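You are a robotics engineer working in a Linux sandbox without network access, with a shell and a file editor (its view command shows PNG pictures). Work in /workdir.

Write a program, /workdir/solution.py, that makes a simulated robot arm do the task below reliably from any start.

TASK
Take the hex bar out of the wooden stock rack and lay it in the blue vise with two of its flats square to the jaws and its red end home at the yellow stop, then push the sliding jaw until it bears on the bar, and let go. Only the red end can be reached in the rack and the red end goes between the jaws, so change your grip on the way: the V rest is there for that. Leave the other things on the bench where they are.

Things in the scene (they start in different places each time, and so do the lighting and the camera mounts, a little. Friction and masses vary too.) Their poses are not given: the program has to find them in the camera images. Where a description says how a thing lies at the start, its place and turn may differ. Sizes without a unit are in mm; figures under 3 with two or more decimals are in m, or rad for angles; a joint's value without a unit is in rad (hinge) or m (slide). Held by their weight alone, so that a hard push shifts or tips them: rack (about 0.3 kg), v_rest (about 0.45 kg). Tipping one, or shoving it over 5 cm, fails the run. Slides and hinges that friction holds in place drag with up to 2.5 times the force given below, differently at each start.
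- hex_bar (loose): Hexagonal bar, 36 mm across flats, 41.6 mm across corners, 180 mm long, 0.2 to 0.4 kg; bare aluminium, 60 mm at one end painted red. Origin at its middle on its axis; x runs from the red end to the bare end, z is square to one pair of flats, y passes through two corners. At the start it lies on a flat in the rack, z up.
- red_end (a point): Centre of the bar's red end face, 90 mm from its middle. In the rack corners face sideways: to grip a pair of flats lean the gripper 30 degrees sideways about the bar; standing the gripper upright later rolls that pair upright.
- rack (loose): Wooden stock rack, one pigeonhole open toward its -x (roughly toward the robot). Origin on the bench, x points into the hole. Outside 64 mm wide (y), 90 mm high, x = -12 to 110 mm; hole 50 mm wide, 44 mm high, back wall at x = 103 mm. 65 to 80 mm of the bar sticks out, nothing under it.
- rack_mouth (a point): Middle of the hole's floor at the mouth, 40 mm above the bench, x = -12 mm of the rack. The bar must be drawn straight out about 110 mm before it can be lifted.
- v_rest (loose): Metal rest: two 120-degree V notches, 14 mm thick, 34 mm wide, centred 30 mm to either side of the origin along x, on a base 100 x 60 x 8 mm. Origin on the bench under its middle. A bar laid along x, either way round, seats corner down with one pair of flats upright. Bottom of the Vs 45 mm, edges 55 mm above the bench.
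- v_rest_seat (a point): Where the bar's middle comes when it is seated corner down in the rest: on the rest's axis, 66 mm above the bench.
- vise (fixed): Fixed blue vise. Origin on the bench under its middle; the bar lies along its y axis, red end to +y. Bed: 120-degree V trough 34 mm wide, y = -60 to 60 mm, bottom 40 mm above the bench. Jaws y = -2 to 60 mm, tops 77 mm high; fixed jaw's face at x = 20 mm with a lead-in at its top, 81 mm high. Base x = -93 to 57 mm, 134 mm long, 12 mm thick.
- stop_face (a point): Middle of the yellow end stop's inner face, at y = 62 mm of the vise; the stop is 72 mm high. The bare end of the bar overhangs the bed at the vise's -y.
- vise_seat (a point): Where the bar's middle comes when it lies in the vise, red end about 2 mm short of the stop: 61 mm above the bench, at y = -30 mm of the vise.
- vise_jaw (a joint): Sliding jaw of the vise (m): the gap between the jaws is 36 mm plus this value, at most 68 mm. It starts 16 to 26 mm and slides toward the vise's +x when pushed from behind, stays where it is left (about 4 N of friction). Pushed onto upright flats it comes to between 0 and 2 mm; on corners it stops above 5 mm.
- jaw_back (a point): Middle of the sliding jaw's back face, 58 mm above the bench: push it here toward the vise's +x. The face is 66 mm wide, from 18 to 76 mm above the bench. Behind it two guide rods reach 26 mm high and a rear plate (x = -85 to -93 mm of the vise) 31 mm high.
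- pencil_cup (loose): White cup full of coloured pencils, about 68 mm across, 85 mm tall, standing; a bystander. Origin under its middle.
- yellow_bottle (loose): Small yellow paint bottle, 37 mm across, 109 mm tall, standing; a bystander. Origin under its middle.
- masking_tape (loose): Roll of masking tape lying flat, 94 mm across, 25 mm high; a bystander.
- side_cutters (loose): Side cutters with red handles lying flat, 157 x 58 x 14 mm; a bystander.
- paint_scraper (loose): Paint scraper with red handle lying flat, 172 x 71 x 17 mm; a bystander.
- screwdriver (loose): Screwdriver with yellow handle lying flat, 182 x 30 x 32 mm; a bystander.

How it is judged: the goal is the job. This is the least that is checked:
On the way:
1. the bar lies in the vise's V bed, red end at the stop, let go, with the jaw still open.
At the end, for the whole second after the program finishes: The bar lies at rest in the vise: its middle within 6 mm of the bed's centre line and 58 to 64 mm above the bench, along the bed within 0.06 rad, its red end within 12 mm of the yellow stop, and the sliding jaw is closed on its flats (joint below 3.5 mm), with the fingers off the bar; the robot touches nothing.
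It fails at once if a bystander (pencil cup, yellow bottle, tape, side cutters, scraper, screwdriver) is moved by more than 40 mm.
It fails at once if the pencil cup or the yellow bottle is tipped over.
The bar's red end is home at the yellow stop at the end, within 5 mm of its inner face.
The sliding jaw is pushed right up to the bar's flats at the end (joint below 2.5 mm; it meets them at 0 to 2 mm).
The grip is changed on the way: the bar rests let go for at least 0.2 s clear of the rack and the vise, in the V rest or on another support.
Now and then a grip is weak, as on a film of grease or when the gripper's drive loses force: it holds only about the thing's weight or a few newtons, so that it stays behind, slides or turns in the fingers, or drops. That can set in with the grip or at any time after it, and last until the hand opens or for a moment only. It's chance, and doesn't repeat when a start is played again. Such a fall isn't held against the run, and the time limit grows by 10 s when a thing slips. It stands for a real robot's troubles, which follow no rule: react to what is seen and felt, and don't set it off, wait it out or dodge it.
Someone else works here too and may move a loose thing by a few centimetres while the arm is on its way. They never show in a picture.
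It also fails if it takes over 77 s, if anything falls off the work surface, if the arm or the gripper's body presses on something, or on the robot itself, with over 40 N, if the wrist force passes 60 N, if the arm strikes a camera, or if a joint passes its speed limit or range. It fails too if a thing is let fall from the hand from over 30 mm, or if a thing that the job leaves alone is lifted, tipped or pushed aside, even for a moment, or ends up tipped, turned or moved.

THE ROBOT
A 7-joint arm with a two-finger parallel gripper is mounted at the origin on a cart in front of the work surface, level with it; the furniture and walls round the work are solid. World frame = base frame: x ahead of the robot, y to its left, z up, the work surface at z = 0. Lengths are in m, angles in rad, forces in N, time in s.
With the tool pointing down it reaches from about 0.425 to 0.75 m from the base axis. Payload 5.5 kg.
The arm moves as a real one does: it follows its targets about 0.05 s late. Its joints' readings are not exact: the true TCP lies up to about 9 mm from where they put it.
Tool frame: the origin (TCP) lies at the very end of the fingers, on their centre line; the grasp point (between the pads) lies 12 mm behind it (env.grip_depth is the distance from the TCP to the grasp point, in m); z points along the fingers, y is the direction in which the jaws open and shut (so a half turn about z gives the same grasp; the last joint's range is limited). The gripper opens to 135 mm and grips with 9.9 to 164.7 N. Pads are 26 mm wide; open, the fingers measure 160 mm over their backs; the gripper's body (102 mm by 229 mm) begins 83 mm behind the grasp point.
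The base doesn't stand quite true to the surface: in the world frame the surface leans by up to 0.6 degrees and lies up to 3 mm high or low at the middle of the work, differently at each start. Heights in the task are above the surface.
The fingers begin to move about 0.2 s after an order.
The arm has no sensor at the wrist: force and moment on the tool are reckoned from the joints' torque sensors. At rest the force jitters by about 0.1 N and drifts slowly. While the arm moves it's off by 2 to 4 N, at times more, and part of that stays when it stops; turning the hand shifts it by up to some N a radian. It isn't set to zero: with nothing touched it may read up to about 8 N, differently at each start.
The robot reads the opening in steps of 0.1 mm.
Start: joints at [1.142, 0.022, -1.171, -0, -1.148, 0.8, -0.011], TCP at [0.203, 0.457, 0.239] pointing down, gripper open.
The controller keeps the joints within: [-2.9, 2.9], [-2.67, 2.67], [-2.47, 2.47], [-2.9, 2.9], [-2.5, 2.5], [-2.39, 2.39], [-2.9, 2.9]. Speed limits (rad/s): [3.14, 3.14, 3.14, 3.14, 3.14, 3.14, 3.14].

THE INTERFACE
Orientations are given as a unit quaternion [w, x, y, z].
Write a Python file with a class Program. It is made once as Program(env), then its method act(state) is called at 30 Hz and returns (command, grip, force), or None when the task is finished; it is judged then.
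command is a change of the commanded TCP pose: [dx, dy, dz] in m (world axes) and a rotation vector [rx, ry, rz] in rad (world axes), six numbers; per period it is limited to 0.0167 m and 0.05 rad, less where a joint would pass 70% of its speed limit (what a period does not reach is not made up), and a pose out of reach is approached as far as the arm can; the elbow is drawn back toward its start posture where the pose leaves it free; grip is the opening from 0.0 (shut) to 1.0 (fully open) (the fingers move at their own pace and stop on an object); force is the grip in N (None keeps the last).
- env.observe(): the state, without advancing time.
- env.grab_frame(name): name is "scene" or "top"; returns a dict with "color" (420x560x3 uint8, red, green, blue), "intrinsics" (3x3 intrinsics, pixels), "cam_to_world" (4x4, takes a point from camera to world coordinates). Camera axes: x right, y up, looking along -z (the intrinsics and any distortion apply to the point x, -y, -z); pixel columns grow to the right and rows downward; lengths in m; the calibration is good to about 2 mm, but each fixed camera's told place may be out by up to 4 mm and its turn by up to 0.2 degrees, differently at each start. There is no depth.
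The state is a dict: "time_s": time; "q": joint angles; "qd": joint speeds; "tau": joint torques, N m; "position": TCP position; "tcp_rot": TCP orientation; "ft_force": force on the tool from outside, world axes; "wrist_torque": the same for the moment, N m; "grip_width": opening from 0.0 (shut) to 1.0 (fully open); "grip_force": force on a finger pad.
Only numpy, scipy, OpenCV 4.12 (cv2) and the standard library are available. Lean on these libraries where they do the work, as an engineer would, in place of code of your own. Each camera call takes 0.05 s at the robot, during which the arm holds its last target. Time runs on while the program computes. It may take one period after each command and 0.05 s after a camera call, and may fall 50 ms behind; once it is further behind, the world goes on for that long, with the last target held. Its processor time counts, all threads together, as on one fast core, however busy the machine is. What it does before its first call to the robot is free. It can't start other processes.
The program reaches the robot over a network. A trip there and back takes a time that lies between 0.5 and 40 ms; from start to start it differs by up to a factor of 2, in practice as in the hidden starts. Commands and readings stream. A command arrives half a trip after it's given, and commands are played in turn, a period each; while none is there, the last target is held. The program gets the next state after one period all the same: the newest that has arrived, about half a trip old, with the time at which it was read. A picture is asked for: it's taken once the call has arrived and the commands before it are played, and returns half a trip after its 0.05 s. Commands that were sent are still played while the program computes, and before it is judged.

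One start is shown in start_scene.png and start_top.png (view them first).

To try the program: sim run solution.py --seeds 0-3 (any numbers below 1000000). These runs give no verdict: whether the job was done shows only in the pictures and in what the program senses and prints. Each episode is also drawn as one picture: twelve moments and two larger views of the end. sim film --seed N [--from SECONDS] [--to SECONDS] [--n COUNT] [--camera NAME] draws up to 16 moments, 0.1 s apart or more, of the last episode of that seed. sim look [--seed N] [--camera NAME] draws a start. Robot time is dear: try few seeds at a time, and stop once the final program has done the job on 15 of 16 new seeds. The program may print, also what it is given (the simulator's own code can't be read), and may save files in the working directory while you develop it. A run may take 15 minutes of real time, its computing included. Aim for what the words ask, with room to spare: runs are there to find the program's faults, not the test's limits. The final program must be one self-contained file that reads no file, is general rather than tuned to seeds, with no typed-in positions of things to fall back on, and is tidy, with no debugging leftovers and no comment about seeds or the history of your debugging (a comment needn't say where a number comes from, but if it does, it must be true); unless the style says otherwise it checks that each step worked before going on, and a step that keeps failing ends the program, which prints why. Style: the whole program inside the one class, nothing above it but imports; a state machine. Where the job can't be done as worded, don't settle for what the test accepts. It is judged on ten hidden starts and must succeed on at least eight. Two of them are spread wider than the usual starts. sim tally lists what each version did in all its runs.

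View /workdir/start_scene.png

View /workdir/start_top.png

```bash
cd /workdir; ls -la; sim --help; sim run --help; sim look --help; sim film --help; nproc; python3 -c "import cv2,scipy,numpy;print(cv2.__version__,scipy.__version__,numpy.__version__)"
```

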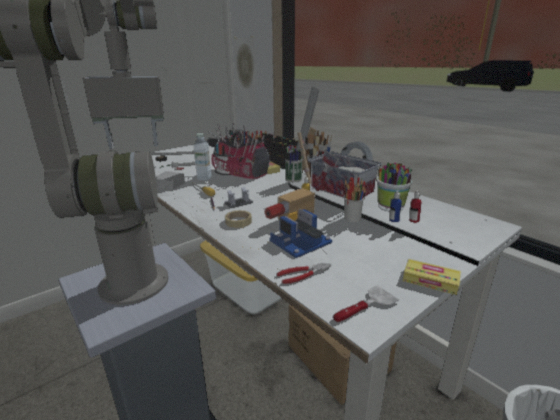

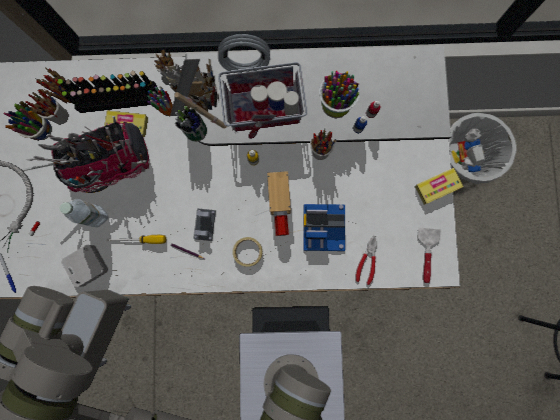

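```text
total 740
drwxr-xr-x  3 agent agent   4096 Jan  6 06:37 .
drwxr-xr-x 23 root  root    4096 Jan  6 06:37 ..
drwxr-xr-x  2 agent agent   4096 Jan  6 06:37 pics
-rw-r--r--  1 agent agent 355664 Jan  1  1970 start_scene.png
-rw-r--r--  1 agent agent 388272 Jan  1  1970 start_top.png
usage: sim [-h] {run,look,film,tally} ...

positional arguments:
  {run,look,film,tally}

options:
  -h, --help            show this help message and exit
usage: sim run [-h] [--seeds SEEDS] [--film] program

positional arguments:
  program

options:
  -h, --help     show this help message and exit
  --seeds SEEDS
  --film
usage: sim look [-h] [--seed SEED] [--camera CAMERA]

options:
  -h, --help       show this help message and exit
  --seed SEED
  --camera CAMERA
usage: sim film [-h] [--seed SEED] [--from START] [--to STOP] [--n N]
                [--camera CAMERA]

options:
  -h, --help       show this help message and exit
  --seed SEED
  --from START
  --to STOP
  --n N
  --camera CAMERA
4
4.12.0 1.16.1 2.3.5
```

```bash
cd /workdir; mkdir -p data; cat > probe.py <<'E'
import numpy as np, cv2, pickle, time, os
class Program:
    def __init__(s, env):
        s.env=env; s.n=0
    def act(s, st):
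        fr={c:[s.env.grab_frame(c) for i in range(3)] for c in ('top','scene')}
        k=len([f for f in os.listdir('/workdir/data') if f.startswith('p')])
        name='/workdir/data/p%d.pkl'%(time.time()*1000)
        pickle.dump((fr,st),open(name,'wb'))
        print(name, st, [a for a in dir(s.env) if a[0]!='_'], s.env.grip_depth)
        for c in fr: print(c,{k:v for k,v in fr[c][0].items() if k!='color'})
        return None
E
time sim run probe.py --seeds 0-7; ls data pics
```

```text
seed 0: ran (1.69 s)
  peaks (forces smoothed over 0.04 s; joint_speed as a share of its limit): {'wrist_N': 0.06, 'joint_speed': 0.0}
  printed:
    /workdir/data/p1799217514461.pkl {'time_s': 0.0, 'q': array([ 1.14159571e+00,  2.29764823e-02, -1.17156389e+00,  7.34066221e-05,
           -1.14814511e+00,  8.00184827e-01, -1.13897828e-02]), 'qd': array([-0.00352781, -0.00146627, -0.00282058, -0.00043909,  0.0016844 ,
            0.00562121,  0.0002085 ]), 'tau': array([  0.21830567, -43.28921989,  41.01304174,  -1.57189705,
             2.69139012,   1.46801985,   0.23064045]), 'position': array([0.20270516, 0.45668562, 0.23796737]), 'tcp_rot': array([-5.57783313e-04, -5.45098098e-01,  8.38372026e-01, -3.13270397e-04]), 'ft_force': array([ 2.55054043,  3.13603045, -5.14018943]), 'wrist_torque': array([ 0.69157654, -0.25514438,  0.1860661 ]), 'grip_force': 0.0, 'grip_width': 0.9995708789582717} ['PlanningError', 'grab_frame', 'grip_depth', 'observe'] 0.0115
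    top {'intrinsics': array([[436.34307751,   0.        , 282.80312429],
           [  0.        , 436.34307751, 211.57396778],
           [  0.        ,   0.        ,   1.        ]]), 'cam_to_world': array([[ 0.00406824,  0.99201047, -0.12608997,  0.36435337],
           [-0.99998586,  0.00360377, -0.00391148,  0.00334807],
           [-0.00342583,  0.1261041 ,  0.9920111 ,  1.37571049],
           [ 0.        ,  0.        ,  0.        ,  1.        ]])}
    scene {'intrinsics': array([[353.3937662 ,   0.        , 282.76391426],
           [  0.        , 353.3937662 , 206.9080587 ],
           [  0.        ,   0.        ,   1.        ]]), 'cam_to_world': array([[ 0.76261103,  0.28389271, -0.58123089, -0.18356555],
           [-0.64604941,  0.28938137, -0.70631337, -0.85916439],
           [-0.03231983,  0.91414624,  0.40409415,  0.55020042],
           [ 0.        ,  0.        ,  0.        ,  1.        ]])}
seed 1: ran (1.67 s)
  peaks (forces smoothed over 0.04 s; joint_speed as a share of its limit): {'wrist_N': 0.03, 'joint_speed': 0.0}
  printed:
    /workdir/data/p1799217514085.pkl {'time_s': 0.0, 'q': array([ 1.14160544e+00,  2.29807059e-02, -1.17156681e+00,  6.86470629e-05,
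           -1.14814841e+00,  8.00205145e-01, -1.14027218e-02]), 'qd': array([-0.00288306, -0.00030767,  0.00369337,  0.00308725,  0.0015181 ,
            0.00260564,  0.00183655]), 'tau': array([  0.25442827, -52.34006425,  48.27438007,  -1.1389133 ,
             5.31926313,  -0.69582826,   0.26901307]), 'position': array([0.2026982 , 0.45667626, 0.23796357]), 'tcp_rot': array([-5.69593143e-04, -5.45106860e-01,  8.38366317e-01, -3.23377750e-04]), 'ft_force': array([-0.02092465, -4.24888038, -1.35944213]), 'wrist_torque': array([-0.01679878, -0.08099432,  0.23108811]), 'grip_force': 0.0, 'grip_width': 0.9995708789582717} ['PlanningError', 'grab_frame', 'grip_depth', 'observe'] 0.0115
    top {'intrinsics': array([[436.34307751,   0.        , 282.80312429],
           [  0.        , 436.34307751, 211.57396778],
           [  0.        ,   0.        ,   1.        ]]), 'cam_to_world': array([[-1.92430353e-02,  9.95444140e-01, -9.33845303e-02,
             3.77713785e-01],
           [-9.99792356e-01, -1.85321476e-02,  8.47380063e-03,
             3.10026539e-04],
           [ 6.70457928e-03,  9.35282011e-02,  9.95594056e-01,
             1.37112883e+00],
           [ 0.00000000e+00,  0.00000000e+00,  0.00000000e+00,
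             1.00000000e+00]])}
    scene {'intrinsics': array([[353.3937662 ,   0.        , 282.76391426],
           [  0.        , 353.3937662 , 206.9080587 ],
           [  0.        ,   0.        ,   1.        ]]), 'cam_to_world': array([[ 0.7643153 ,  0.27290888, -0.58424555, -0.1637197 ],
           [-0.64478138,  0.31094534, -0.69826211, -0.83798218],
           [-0.0088935 ,  0.91040306,  0.41362685,  0.56272941],
           [ 0.        ,  0.        ,  0.        ,  1.        ]])}
seed 2: ran (1.7 s)
  peaks (forces smoothed over 0.04 s; joint_speed as a share of its limit): {'wrist_N': 0.04, 'joint_speed': 0.0}
  printed:
    /workdir/data/p1799217518463.pkl {'time_s': 0.0, 'q': array([ 1.14160994e+00,  2.29830481e-02, -1.17156874e+00,  7.23670221e-05,
           -1.14814914e+00,  8.00206238e-01, -1.13981779e-02]), 'qd': array([ 0.00219136,  0.00125845,  0.00217523, -0.00294274,  0.0022197 ,
            0.00162404,  0.00038248]), 'tau': array([-8.28116834e-02, -5.53425461e+01,  4.20693145e+01, -1.37121681e+00,
            6.27544346e+00, -7.95403272e-02,  3.86292561e-02]), 'position': array([0.20269376, 0.45667652, 0.23796133]), 'tcp_rot': array([-5.73092053e-04, -5.45107415e-01,  8.38365954e-01, -3.23552049e-04]), 'ft_force': array([-0.20648695, -0.58379255, -4.74628147]), 'wrist_torque': array([-0.15298198, -0.31903205,  0.0440202 ]), 'grip_force': 0.0, 'grip_width': 0.9995708789582717} ['PlanningError', 'grab_frame', 'grip_depth', 'observe'] 0.0115
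    top {'intrinsics': array([[436.34307751,   0.        , 282.80312429],
           [  0.        , 436.34307751, 211.57396778],
           [  0.        ,   0.        ,   1.        ]]), 'cam_to_world': array([[-0.02892909,  0.99193393, -0.12341066,  0.34842685],
           [-0.99949881, -0.03029311, -0.00919027, -0.01669591],
           [-0.01285463,  0.12308294,  0.99231313,  1.39573834],
           [ 0.        ,  0.        ,  0.        ,  1.        ]])}
    scene {'intrinsics': array([[353.3937662 ,   0.        , 282.76391426],
           [  0.        , 353.3937662 , 206.9080587 ],
           [  0.        ,   0.        ,   1.        ]]), 'cam_to_world': array([[ 0.76775315,  0.26120815, -0.58508581, -0.18866854],
           [-0.6407441 ,  0.315052  , -0.70013516, -0.86187657],
           [ 0.00145145,  0.91242125,  0.40924975,  0.55494681],
           [ 0.        ,  0.        ,  0.        ,  1.        ]])}
seed 3: ran (1.67 s)
  peaks (forces smoothed over 0.04 s; joint_speed as a share of its limit): {'wrist_N': 0.03, 'joint_speed': 0.0}
  printed:
    /workdir/data/p1799217513789.pkl {'time_s': 0.0, 'q': array([ 1.14159871e+00,  2.29816056e-02, -1.17156995e+00,  6.71371006e-05,
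           -1.14813358e+00,  8.00197884e-01, -1.13959934e-02]), 'qd': array([ 0.00030587,  0.00181238, -0.00089917, -0.00182185,  0.00011199,
           -0.00207234, -0.00010455]), 'tau': array([  0.99927994, -52.41360314,  46.07356279,  -1.57207324,
             5.0158319 ,   0.36003169,   0.09107772]), 'position': array([0.2027059 , 0.45668315, 0.23796304]), 'tcp_rot': array([-5.61593326e-04, -5.45100992e-01,  8.38370140e-01, -3.19136259e-04]), 'ft_force': array([1.86306074, 0.82851612, 1.80689389]), 'wrist_torque': array([-0.01001567, -0.07714484,  0.03697518]), 'grip_force': 0.0, 'grip_width': 0.9995708789582717} ['PlanningError', 'grab_frame', 'grip_depth', 'observe'] 0.0115
    top {'intrinsics': array([[436.34307751,   0.        , 282.80312429],
           [  0.        , 436.34307751, 211.57396778],
           [  0.        ,   0.        ,   1.        ]]), 'cam_to_world': array([[-0.01246149,  0.99281453, -0.11901271,  0.3525677 ],
           [-0.99988955, -0.01333655, -0.00655901, -0.01156126],
           [-0.0080991 ,  0.11891783,  0.99287107,  1.38804029],
           [ 0.        ,  0.        ,  0.        ,  1.        ]])}
    scene {'intrinsics': array([[353.3937662 ,   0.        , 282.76391426],
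           [  0.        , 353.3937662 , 206.9080587 ],
           [  0.        ,   0.        ,   1.        ]]), 'cam_to_world': array([[ 0.78254441,  0.22752601, -0.57953098, -0.18434351],
           [-0.62187275,  0.33046328, -0.70997767, -0.84838926],
           [ 0.02997532,  0.91598359,  0.40009442,  0.55507273],
           [ 0.        ,  0.        ,  0.        ,  1.        ]])}
seed 4: ran (1.67 s)
  peaks (forces smoothed over 0.04 s; joint_speed as a share of its limit): {'wrist_N': 0.03, 'joint_speed': 0.0}
  printed:
    /workdir/data/p1799217529522.pkl {'time_s': 0.0, 'q': array([ 1.14160573e+00,  2.29810661e-02, -1.17157051e+00,  7.79219097e-05,
           -1.14814710e+00,  8.00201307e-01, -1.14101174e-02]), 'qd': array([-1.04229456e-03, -1.59432213e-03, -1.27684933e-03,  9.76302053e-04,
            5.12736025e-04, -1.14685056e-03,  8.58328977e-05]), 'tau': array([ -2.8874915 , -40.80279998,  41.21696866,  -4.20210278,
             7.411521  ,  -1.16576101,   0.31527658]), 'position': array([0.20269417, 0.45667919, 0.23796157]), 'tcp_rot': array([-5.71440151e-04, -5.45111516e-01,  8.38363291e-01, -3.19440398e-04]), 'ft_force': array([-5.58483448, -1.22760643, -1.2521865 ]), 'wrist_torque': array([-0.24830387,  0.82519368,  0.34230939]), 'grip_force': 0.0, 'grip_width': 0.9995708789582717} ['PlanningError', 'grab_frame', 'grip_depth', 'observe'] 0.0115
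    top {'intrinsics': array([[436.34307751,   0.        , 282.80312429],
           [  0.        , 436.34307751, 211.57396778],
           [  0.        ,   0.        ,   1.        ]]), 'cam_to_world': array([[-3.14107307e-02,  9.91994694e-01, -1.22310643e-01,
             3.76187589e-01],
           [-9.99482321e-01, -3.03216640e-02,  1.07557303e-02,
             4.71964149e-04],
           [ 6.96096518e-03,  1.22585171e-01,  9.92433585e-01,
             1.37135130e+00],
           [ 0.00000000e+00,  0.00000000e+00,  0.00000000e+00,
             1.00000000e+00]])}
    scene {'intrinsics': array([[353.3937662 ,   0.        , 282.76391426],
           [  0.        , 353.3937662 , 206.9080587 ],
           [  0.        ,   0.        ,   1.        ]]), 'cam_to_world': array([[ 7.64332618e-01,  2.81254545e-01, -5.80251265e-01,
            -1.68658756e-01],
           [-6.44821472e-01,  3.34719077e-01, -6.87145115e-01,
            -8.34333854e-01],
           [ 9.58481223e-04,  8.99365899e-01,  4.37195678e-01,
             5.85084270e-01],
           [ 0.00000000e+00,  0.00000000e+00,  0.00000000e+00,
             1.00000000e+00]])}
seed 5: ran (1.67 s)
  peaks (forces smoothed over 0.04 s; joint_speed as a share of its limit): {'wrist_N': 0.04, 'joint_speed': 0.0}
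  printed:
    /workdir/data/p1799217528857.pkl {'time_s': 0.0, 'q': array([ 1.14160559e+00,  2.29764760e-02, -1.17157230e+00,  6.28402437e-05,
           -1.14813918e+00,  8.00189013e-01, -1.14123355e-02]), 'qd': array([-0.0017822 , -0.00312387,  0.00110161, -0.00020637,  0.0012322 ,
           -0.00465783, -0.00215837]), 'tau': array([  1.23258841, -41.82302517,  41.61190588,  -1.27978665,
             7.62386146,  -1.6092039 ,  -0.61214945]), 'position': array([0.20270482, 0.45668379, 0.23796396]), 'tcp_rot': array([-5.57968046e-04, -5.45110062e-01,  8.38364245e-01, -3.19199315e-04]), 'ft_force': array([-0.01705764, -3.4212843 , -0.93461345]), 'wrist_torque': array([-1.09559537,  0.19079072, -0.66762352]), 'grip_force': 0.0, 'grip_width': 0.9995708789582717} ['PlanningError', 'grab_frame', 'grip_depth', 'observe'] 0.0115
    top {'intrinsics': array([[436.34307751,   0.        , 282.80312429],
           [  0.        , 436.34307751, 211.57396778],
           [  0.        ,   0.        ,   1.        ]]), 'cam_to_world': array([[-0.01842008,  0.99090877, -0.13326858,  0.34219672],
           [-0.99980505, -0.01920319, -0.00459318, -0.01339651],
           [-0.0071106 ,  0.13315799,  0.99106932,  1.39608926],
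           [ 0.        ,  0.        ,  0.        ,  1.        ]])}
    scene {'intrinsics': array([[353.3937662 ,   0.        , 282.76391426],
           [  0.        , 353.3937662 , 206.9080587 ],
           [  0.        ,   0.        ,   1.        ]]), 'cam_to_world': array([[ 0.75497445,  0.26545267, -0.5996236 , -0.17761224],
           [-0.65548684,  0.2793839 , -0.70162785, -0.83442021],
           [-0.01872381,  0.92275648,  0.38492844,  0.54640003],
           [ 0.        ,  0.        ,  0.        ,  1.        ]])}
seed 6: ran (1.67 s)
  peaks (forces smoothed over 0.04 s; joint_speed as a share of its limit): {'wrist_N': 0.04, 'joint_speed': 0.0}
  printed:
    /workdir/data/p1799217534326.pkl {'time_s': 0.0, 'q': array([ 1.14159812e+00,  2.29733711e-02, -1.17157219e+00,  7.10882172e-05,
           -1.14815606e+00,  8.00208152e-01, -1.14010766e-02]), 'qd': array([ 0.00027929, -0.00187606, -0.00064807,  0.00132375,  0.00031772,
           -0.00095923,  0.00056279]), 'tau': array([ -1.41371293, -40.27900344,  38.38230987,  -2.85561178,
             3.95747078,   1.3438165 ,  -0.25287809]), 'position': array([0.2026976 , 0.45666916, 0.23796381]), 'tcp_rot': array([-5.73876441e-04, -5.45103479e-01,  8.38368513e-01, -3.24747763e-04]), 'ft_force': array([-0.90777074,  4.73379724,  0.38094458]), 'wrist_torque': array([ 0.75748891,  0.1670882 , -0.26086319]), 'grip_force': 0.0, 'grip_width': 0.9995708789582717} ['PlanningError', 'grab_frame', 'grip_depth', 'observe'] 0.0115
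    top {'intrinsics': array([[436.34307751,   0.        , 282.80312429],
           [  0.        , 436.34307751, 211.57396778],
           [  0.        ,   0.        ,   1.        ]]), 'cam_to_world': array([[ 0.02296106,  0.99349035, -0.11157825,  0.36056728],
           [-0.99972462,  0.02227654, -0.00737788, -0.02305137],
           [-0.00484428,  0.11171693,  0.99372826,  1.39995451],
           [ 0.        ,  0.        ,  0.        ,  1.        ]])}
    scene {'intrinsics': array([[353.3937662 ,   0.        , 282.76391426],
           [  0.        , 353.3937662 , 206.9080587 ],
           [  0.        ,   0.        ,   1.        ]]), 'cam_to_world': array([[ 0.76038552,  0.28893351, -0.58166252, -0.16225759],
           [-0.64898823,  0.30346389, -0.69765604, -0.83091177],
           [-0.02506264,  0.90797968,  0.418264  ,  0.58362007],
           [ 0.        ,  0.        ,  0.        ,  1.        ]])}
seed 7: ran (1.69 s)
  peaks (forces smoothed over 0.04 s; joint_speed as a share of its limit): {'wrist_N': 0.03, 'joint_speed': 0.0}
  printed:
    /workdir/data/p1799217539100.pkl {'time_s': 0.0, 'q': array([ 1.14159557e+00,  2.29837638e-02, -1.17157403e+00,  5.82597494e-05,
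           -1.14813948e+00,  8.00190336e-01, -1.14014278e-02]), 'qd': array([ 6.20417997e-05,  2.71783721e-04,  3.25563747e-03, -2.18637376e-03,
            1.28075442e-03,  1.70213797e-03, -1.32942249e-03]), 'tau': array([  1.28119352, -40.69065663,  40.15029318,  -1.08139669,
             6.53996451,  -0.74054973,   0.05495499]), 'position': array([0.20271084, 0.45667929, 0.2379595 ]), 'tcp_rot': array([-5.61323251e-04, -5.45100581e-01,  8.38370406e-01, -3.23848555e-04]), 'ft_force': array([ 1.10540536, -3.21953296,  0.14643044]), 'wrist_torque': array([-0.38455509, -0.12658479,  0.02006164]), 'grip_force': 0.0, 'grip_width': 0.9995708789582717} ['PlanningError', 'grab_frame', 'grip_depth', 'observe'] 0.0115
    top {'intrinsics': array([[436.34307751,   0.        , 282.80312429],
           [  0.        , 436.34307751, 211.57396778],
           [  0.        ,   0.        ,   1.        ]]), 'cam_to_world': array([[-0.01668585,  0.99361412, -0.11159109,  0.36178369],
           [-0.99970787, -0.01462728,  0.01924083, -0.00155594],
           [ 0.01748568,  0.11187954,  0.99356792,  1.36699964],
           [ 0.        ,  0.        ,  0.        ,  1.        ]])}
    scene {'intrinsics': array([[353.3937662 ,   0.        , 282.76391426],
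           [  0.        , 353.3937662 , 206.9080587 ],
           [  0.        ,   0.        ,   1.        ]]), 'cam_to_world': array([[ 0.74842333,  0.2612107 , -0.60961586, -0.19961678],
           [-0.66304707,  0.27362141, -0.69677823, -0.85550871],
           [-0.01520198,  0.92568909,  0.37797963,  0.54152001],
           [ 0.        ,  0.        ,  0.        ,  1.        ]])}
8 run
data:
p1799217513789.pkl
p1799217514085.pkl
p1799217514461.pkl
p1799217518463.pkl
p1799217528857.pkl
p1799217529522.pkl
p1799217534326.pkl
p1799217539100.pkl

pics:

real	0m52.653s
user	0m0.044s
sys	0m0.004s
```

```bash
cd /workdir/data; mv p1799217514461.pkl s0.pkl; mv p1799217514085.pkl s1.pkl; mv p1799217518463.pkl s2.pkl; mv p1799217513789.pkl s3.pkl; mv p1799217529522.pkl s4.pkl; mv p1799217528857.pkl s5.pkl; mv p1799217534326.pkl s6.pkl; mv p1799217539100.pkl s7.pkl; cd ..; ls pics . ; cat > v.py <<'E'
import pickle,cv2,numpy as np
T=[];S=[]
for i in range(8):
    fr,st=pickle.load(open(f'data/s{i}.pkl','rb'))
    a=np.mean([f['color'] for f in fr['top']],0); b=np.mean([f['color'] for f in fr['scene']],0)
    print(np.std(fr['top'][0]['color'].astype(float)-fr['top'][1]['color']))
    T.append(cv2.resize(a[130:300,140:420,::-1].astype('u1'),None,fx=3,fy=3,interpolation=cv2.INTER_CUBIC))
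    S.append(cv2.resize(b[150:320,150:430,::-1].astype('u1'),None,fx=3,fy=3,interpolation=cv2.INTER_CUBIC))
cv2.imwrite('t.png',np.vstack([np.hstack(T[i:i+2]) for i in range(0,8,2)]))
cv2.imwrite('s.png',np.vstack([np.hstack(S[i:i+2]) for i in range(0,8,2)]))
E
python3 v.py
```

View /workdir/t.png

View /workdir/s.png

```text
.:
data
pics
probe.py
start_scene.png
start_top.png

pics:
2.7833383454813285
2.8670267020078786
2.896181966601212
2.838975957109269
2.7948624824044432
2.862132054385752
2.8128489564811434
3.0207904263161596
```

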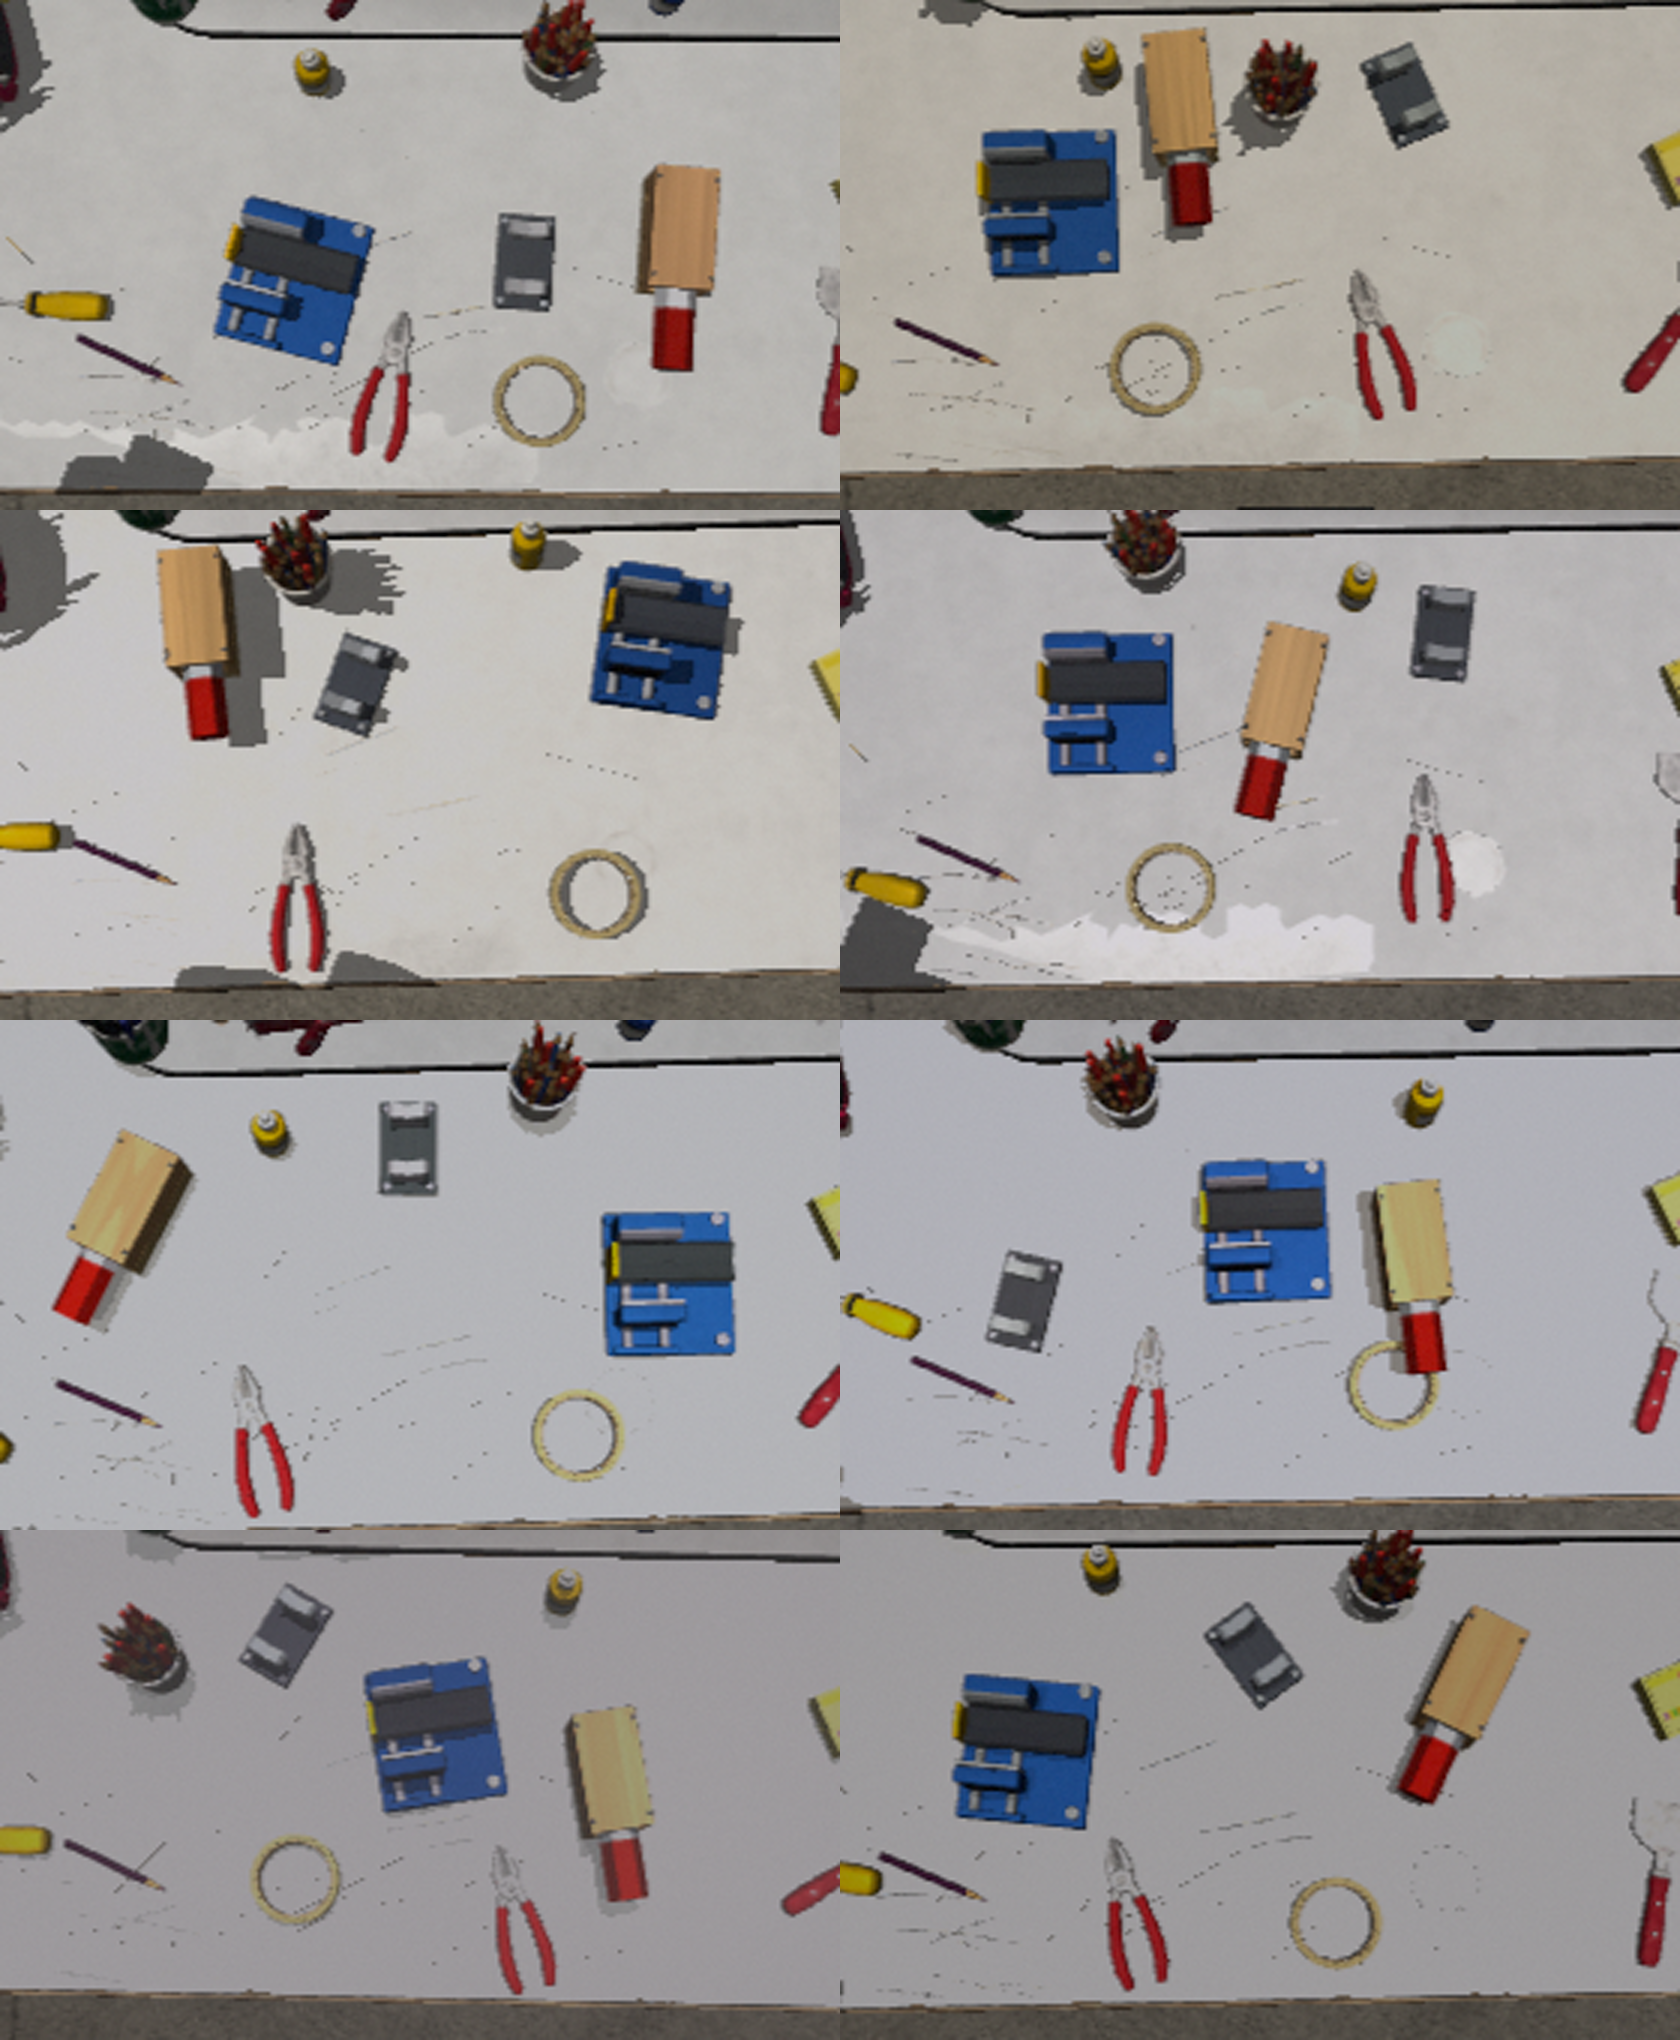

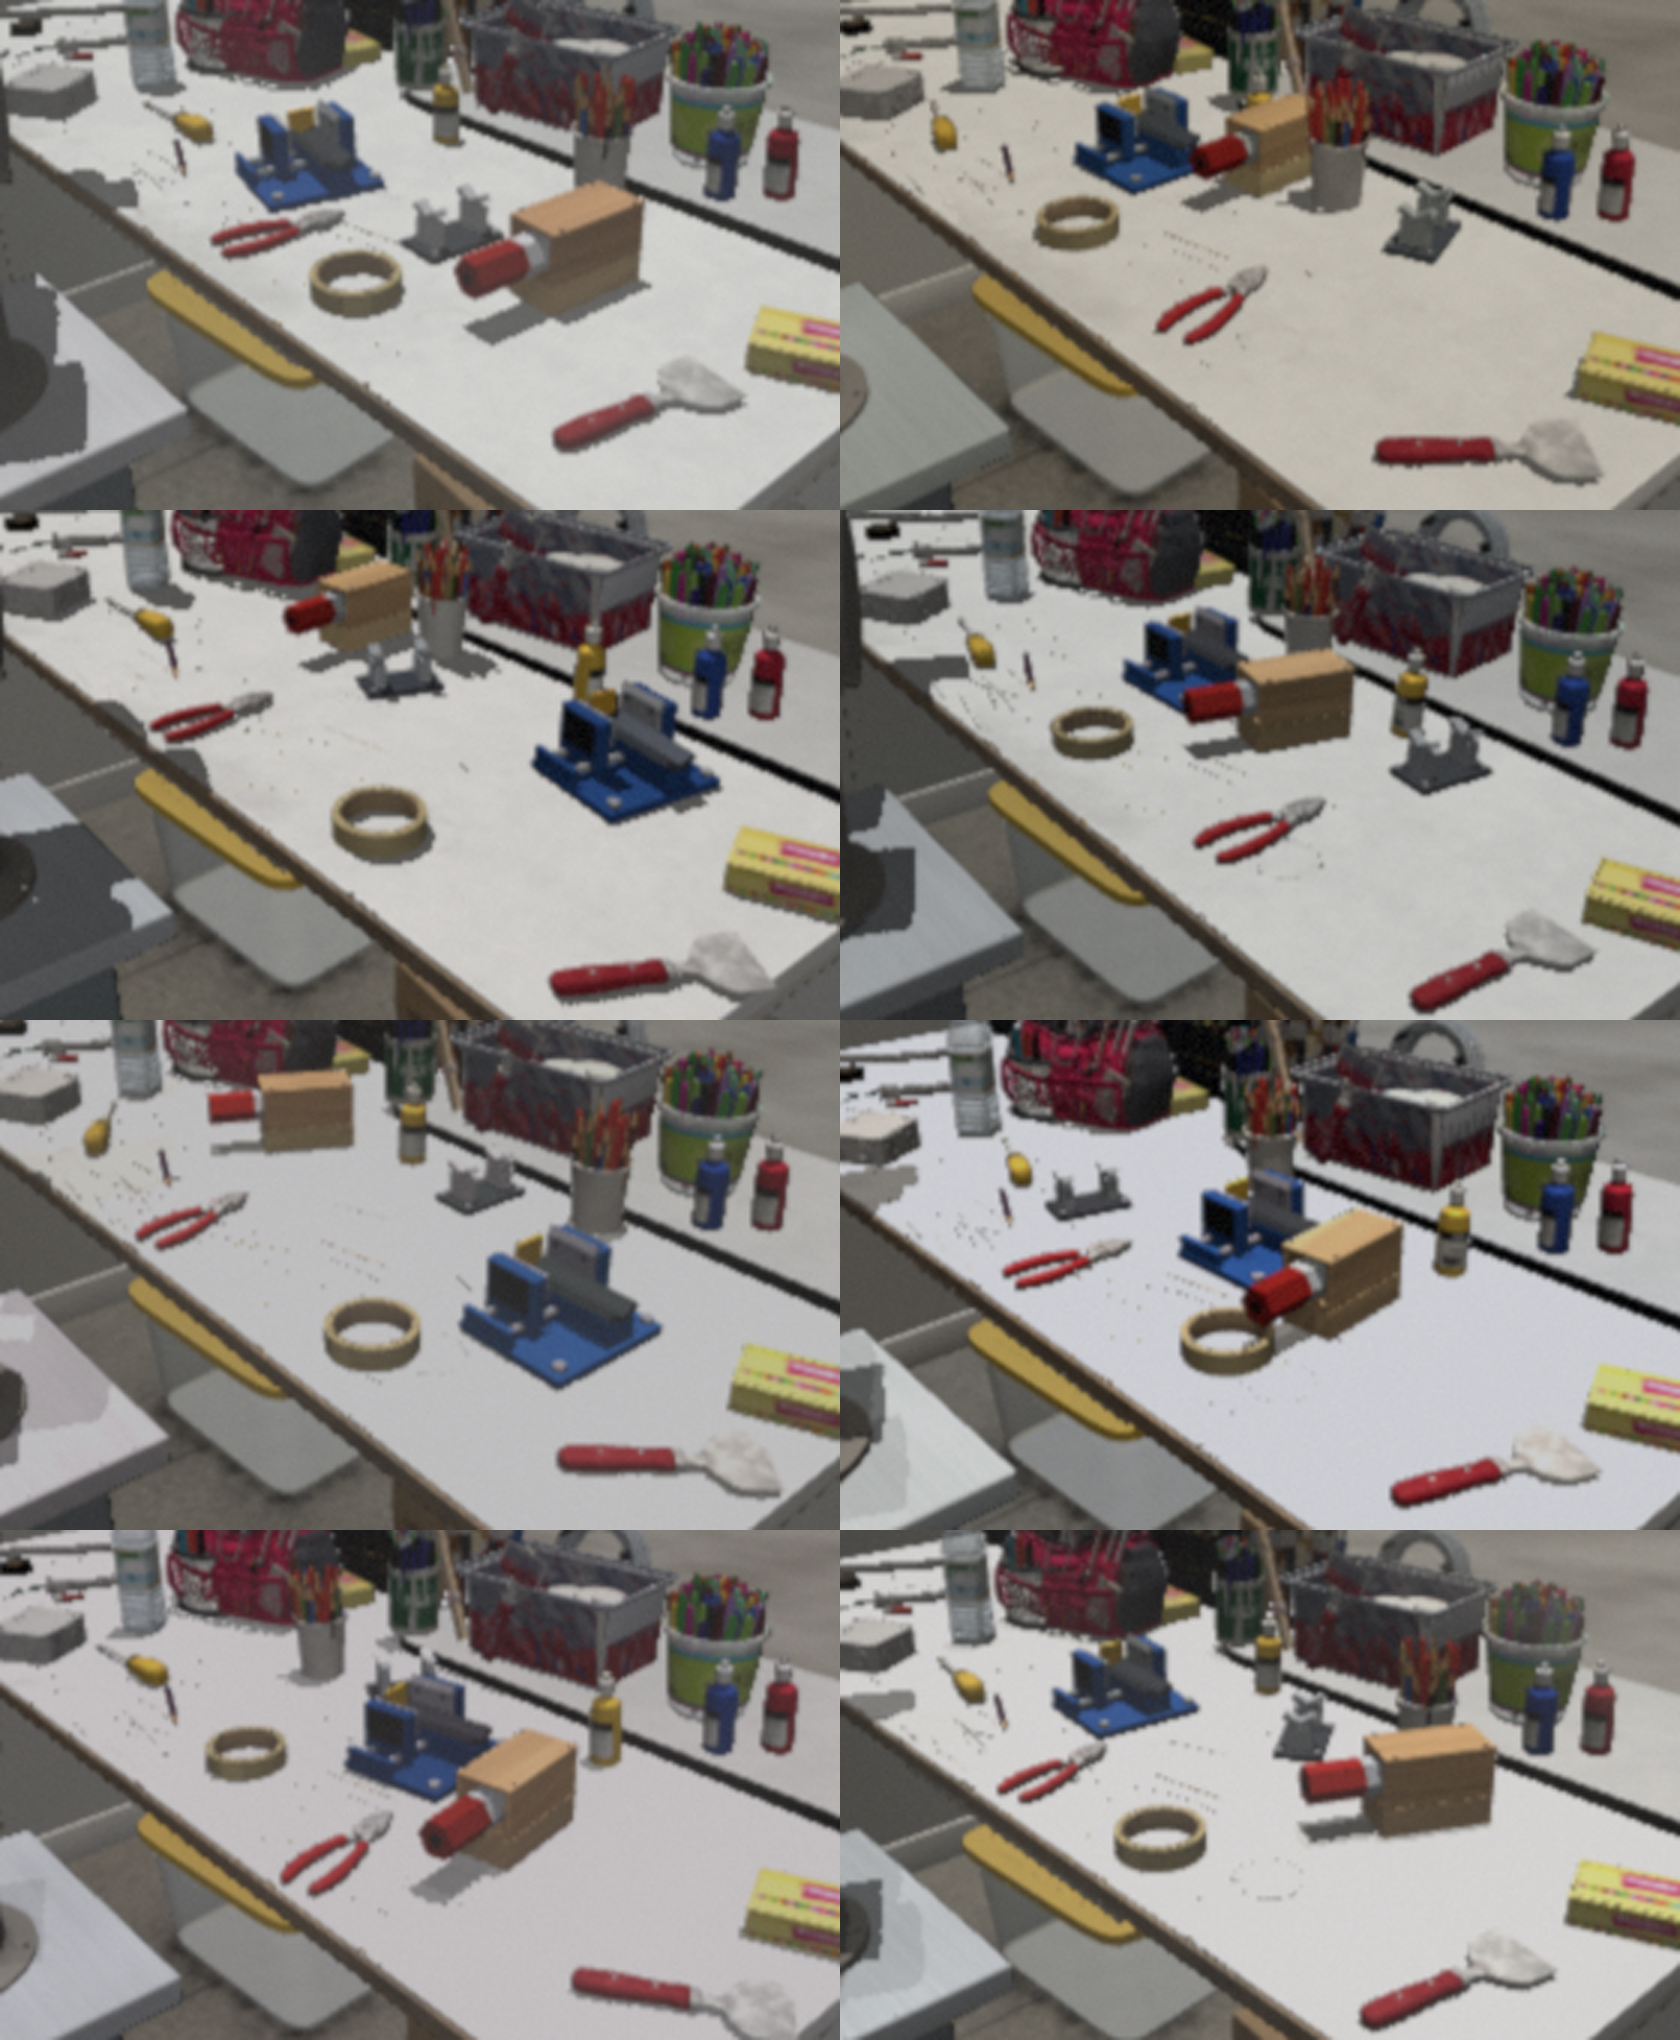

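```bash
cd /workdir; cat > explore.py <<'E'
import numpy as np, cv2, pickle, time, os
from scipy.spatial.transform import Rotation as R
class Program:
    def __init__(s, env):
        s.env=env; s.g=None; s.log=[]; s.pics=[]; s.grip=1.0; s.tag=''
    def act(s, st):
        s.st=st; s.p=st['position']; s.R=R.from_quat(st['tcp_rot'],scalar_first=True)
        if s.g is None: s.g=s.run()
        try: c=next(s.g)
        except StopIteration:
            pickle.dump((s.log,s.pics),open('/workdir/data/ex.pkl','wb')); return None
        s.log.append((st,c,s.tag,s.grip))
        return c,s.grip,40
    def wait(s,n):
        for i in range(n): yield np.zeros(6)
    def go(s,p,r,v=.25,w=.9):
        for k in range(2):
            d=np.r_[np.array(p)-s.p,(r*s.R.inv()).as_rotvec()]
            n=int(max(np.linalg.norm(d[:3])/v,np.linalg.norm(d[3:])/w)*45)+3
            u=np.diff((1-np.cos(np.linspace(0,np.pi,n+1)))/2)
            for a in u: yield d*a
            yield from s.wait(6)
            print(k,np.round((p-s.p)*1e3,1),np.round((r*s.R.inv()).as_rotvec(),3),np.round(s.st['q'],2),np.round(s.st['ft_force'],1),round(s.st['time_s'],1))
    def pic(s):
        s.pics.append(({c:s.env.grab_frame(c) for c in('top','scene')},s.st))
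    def ori(s,yaw,lean=0,pitch=0):
        return R.from_euler('z',yaw)*R.from_euler('x',lean)*R.from_euler('y',pitch)*R.from_quat([0,1,0,0])
    def run(s):
        s.pic()
        for p,o,g in [((.5,.1,.25),(0,0,0),1),((.48,-.05,.12),(0,0,0),.5),((.48,-.05,.12),(0,0,0),0),((.48,-.05,.12),(.7,0,0),1),((.48,-.05,.12),(-.85,0,0),1),((.5,-.05,.15),(0,.52,0),.5),((.5,-.05,.15),(0,-.52,0),.5),((.35,-.05,.15),(0,-.52,0),.5),((.35,-.05,.15),(0,0,0),.5),((.5,-.05,.15),(0,0,.4),.5),((.6,-.05,.2),(0,0,-.4),.5),((.72,0,.22),(0,0,0),.5),((.55,-.3,.2),(-1.57,0,0),.5),((.5,-.35,.2),(-.4,.5,0),.5),((.5,.25,.2),(.4,-.5,0),.5),((.5,.25,.2),(1.57,0,0),.5),((.5,0,.15),(0,0,0),0),((.5,0,.02),(0,0,0),0)]:
            s.grip=g
            yield from s.go(np.array(p),s.ori(*o)); yield from s.wait(5); s.pic()
        s.tag='touch'; f0=s.st['ft_force']
        for i in range(150):
            yield np.array([0,0,-.0003,0,0,0])
            if s.st['ft_force'][2]-f0[2]>15: break
        yield from s.wait(20); s.pic()
        for i in range(20): yield np.array([0,0,.0003,0,0,0])
        yield from s.wait(15)
E
time sim run explore.py --seeds 2; ls pics
```

```text
seed 2: ran (51.68 s, 0.13 s of it while the program computed)
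  peaks (forces smoothed over 0.04 s; joint_speed as a share of its limit): {'wrist_N': 27.67, 'joint_speed': 0.61}
  printed:
    0 [-0.1 -0.4 -0.5] [-0.     0.001  0.   ] [ 0.19  0.05 -1.12  0.   -1.13  0.83  0.19] [-2.1 -2.8 -5.8] 3.2
    1 [ 0.1 -0.4 -0.2] [-0.  0.  0.] [ 0.19  0.05 -1.12  0.   -1.13  0.84  0.19] [-1.1 -3.3 -4.8] 3.5
    0 [-0.   0.5 -0.3] [-0.  0.  0.] [-0.12 -0.04 -1.47  0.   -1.13  0.57 -0.12] [-2.1 -2.5 -4.7] 5.3
    1 [0.1 0.5 0. ] [-0.  0.  0.] [-0.12 -0.04 -1.47  0.   -1.13  0.57 -0.12] [-2.8 -1.9 -4. ] 5.6
    0 [-0.1 -0.2  0.1] [-0.     0.001 -0.001] [-0.12 -0.04 -1.47  0.   -1.13  0.57 -0.12] [-2.3 -1.8 -3.9] 6.2
    1 [-0.6  0.2 -0. ] [ 0.001  0.001 -0.   ] [-0.11 -0.04 -1.47 -0.   -1.13  0.57 -0.11] [-1.5 -3.1 -4.8] 6.5
    0 [-0.2  0.1 -0.1] [0.001 0.    0.001] [-0.11 -0.04 -1.47 -0.   -1.13  0.58 -0.81] [-0.6 -2.  -4.8] 8.2
    1 [ 0.6 -0.  -0.1] [ 0.001 -0.002 -0.002] [-0.11 -0.04 -1.47 -0.   -1.13  0.58 -0.82] [-0.1 -2.1 -4.9] 8.5
    0 [ 1.3 -1.2 -0.1] [-0.001 -0.    -0.   ] [-0.11 -0.05 -1.48  0.   -1.13  0.58  0.74] [-4.1 -2.8 -4.8] 11.7
    1 [ 0.  -0.9 -0.2] [-0.001  0.002  0.   ] [-0.11 -0.05 -1.48  0.   -1.13  0.58  0.74] [-3.6 -2.1 -4.1] 12.0
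    0 [-1.8  2.   1. ] [0.003 0.003 0.002] [-0.58  0.22 -1.27  0.46 -1.12  0.8  -0.48] [-1.2 -2.2 -7.1] 14.2
    1 [-0.9  0.5  0.1] [-0.001  0.001 -0.   ] [-0.58  0.22 -1.27  0.46 -1.12  0.8  -0.48] [-1.3 -2.4 -6.5] 14.5
    0 [ 0.5 -2.  -1.5] [-0.003  0.001  0.   ] [ 0.4   0.11 -1.41 -0.49 -1.13  0.68  0.33] [-2.4 -2.9 -4.4] 16.9
    1 [1.9 0.  0.7] [ 0.003 -0.005  0.   ] [ 0.4   0.11 -1.42 -0.49 -1.13  0.68  0.33] [-2.1 -1.8 -5.2] 17.2
    0 [-0.9  2.7 -0.1] [0.003 0.    0.002] [ 0.55 -0.27 -1.76 -0.47 -1.33  0.58  0.45] [-2.4 -1.6 -4.7] 18.6
    1 [-0.3 -2.   0.4] [-0.004  0.001 -0.002] [ 0.56 -0.28 -1.76 -0.46 -1.33  0.58  0.45] [-1.7 -0.9 -3.6] 18.9
    0 [ 0.6 -2.3  0.4] [-0.002  0.003 -0.002] [-0.16 -0.41 -1.7   0.   -1.32  0.52 -0.16] [-3.  -2.4 -6.5] 20.4
    1 [-0.7 -0.2 -0.3] [-0.002 -0.002  0.001] [-0.16 -0.4  -1.69  0.   -1.32  0.53 -0.16] [-2.1 -2.4 -6.1] 20.7
    0 [-0.1  3.1  0.5] [ 0.001 -0.     0.002] [-0.08  0.52 -0.86 -0.04 -1.03  1.13 -0.09] [-1.  -3.2 -4.8] 22.1
    1 [ 0.1 -0.9  0.2] [ 0.003 -0.002 -0.002] [-0.07  0.52 -0.86 -0.04 -1.03  1.13 -0.09] [-1.5 -3.9 -5.1] 22.4
    0 [ 0.8 -1.7 -1.1] [-0.001  0.    -0.002] [-0.14 -0.22 -1.56  0.06 -1.04  0.36 -0.14] [-1.9 -3.  -4.7] 24.4
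    1 [-1.   0.9 -2. ] [0.    0.005 0.001] [-0.14 -0.22 -1.56  0.06 -1.04  0.36 -0.14] [-2.  -3.2 -4.3] 24.7
    0 [-0.3  0.8  6.5] [-0.005 -0.005  0.   ] [-0.01  0.69 -0.5   0.01 -0.75  1.21 -0.01] [-1.  -2.4 -4.4] 26.0
    1 [ 0.2 -1.  -1.4] [ 0.004 -0.001 -0.001] [-0.    0.69 -0.49 -0.   -0.74  1.22 -0.01] [-3.4 -3.2 -6.4] 26.4
    0 [1.4 0.5 0.2] [-0.001 -0.001  0.001] [-0.51  0.36 -0.91  0.   -0.94  0.93  1.06] [-5.1  0.1 -4.7] 29.6
    1 [1.  0.6 0.2] [-0.001  0.     0.002] [-0.51  0.36 -0.91  0.   -0.94  0.93  1.06] [-5.5 -0.3 -4.5] 29.9
    0 [-2.5 -1.  -0.5] [ 0.001  0.003 -0.002] [-0.98  0.55 -0.78  0.47 -0.96  1.1  -0.41] [-4.4 -2.8 -5.8] 32.6
    1 [-0.6  0.6 -0.9] [-0.     0.002  0.   ] [-0.99  0.55 -0.78  0.47 -0.95  1.1  -0.41] [-3.3 -1.8 -5.5] 32.9
    0 [ 1.4 -0.5  1.3] [ 0.001 -0.001  0.003] [ 0.88  0.33 -1.07 -0.47 -1.05  0.9   0.35] [-0.7 -2.4 -4.1] 37.1
    1 [ 0.8 -0.2  0.7] [ 0.002 -0.001  0.001] [ 0.88  0.33 -1.07 -0.48 -1.05  0.9   0.35] [-0.8 -0.9 -3.9] 37.4
    0 [-1.8  0.5 -1.3] [-0.002  0.002  0.001] [ 0.45  0.17 -1.11  0.   -1.05  0.81 -1.12] [-0.8 -0.4 -5.8] 40.1
    1 [-1.7  0.2 -1.1] [-0.002  0.001  0.001] [ 0.45  0.17 -1.11  0.   -1.05  0.81 -1.12] [-0.2 -1.3 -5.5] 40.4
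    0 [ 2.6 -1.3  1.4] [-0.004 -0.002 -0.001] [-0.01  0.   -1.38  0.   -1.13  0.64 -0.01] [-0.8 -1.5 -4.2] 43.6
    1 [ 1.7 -1.3  1. ] [-0.004 -0.     0.001] [-0.01  0.   -1.38  0.   -1.12  0.64 -0.01] [-1.7 -1.4 -4.6] 43.9
    0 [-0.4  1.4  0.4] [ 0.004 -0.003 -0.001] [-0.01  0.06 -1.59 -0.   -1.04  0.45 -0.01] [-1.8 -1.3 -4.7] 45.2
    1 [1.6 1.4 3.1] [ 0.004 -0.006 -0.001] [-0.01  0.06 -1.6  -0.   -1.04  0.45 -0.01] [-1.  -1.7 -6.2] 45.5
seed 2 drawn, picture: /workdir/pics/film_9_2.png
1 run
film_9_2.png

real	1m43.152s
user	0m0.039s
sys	0m0.004s
```

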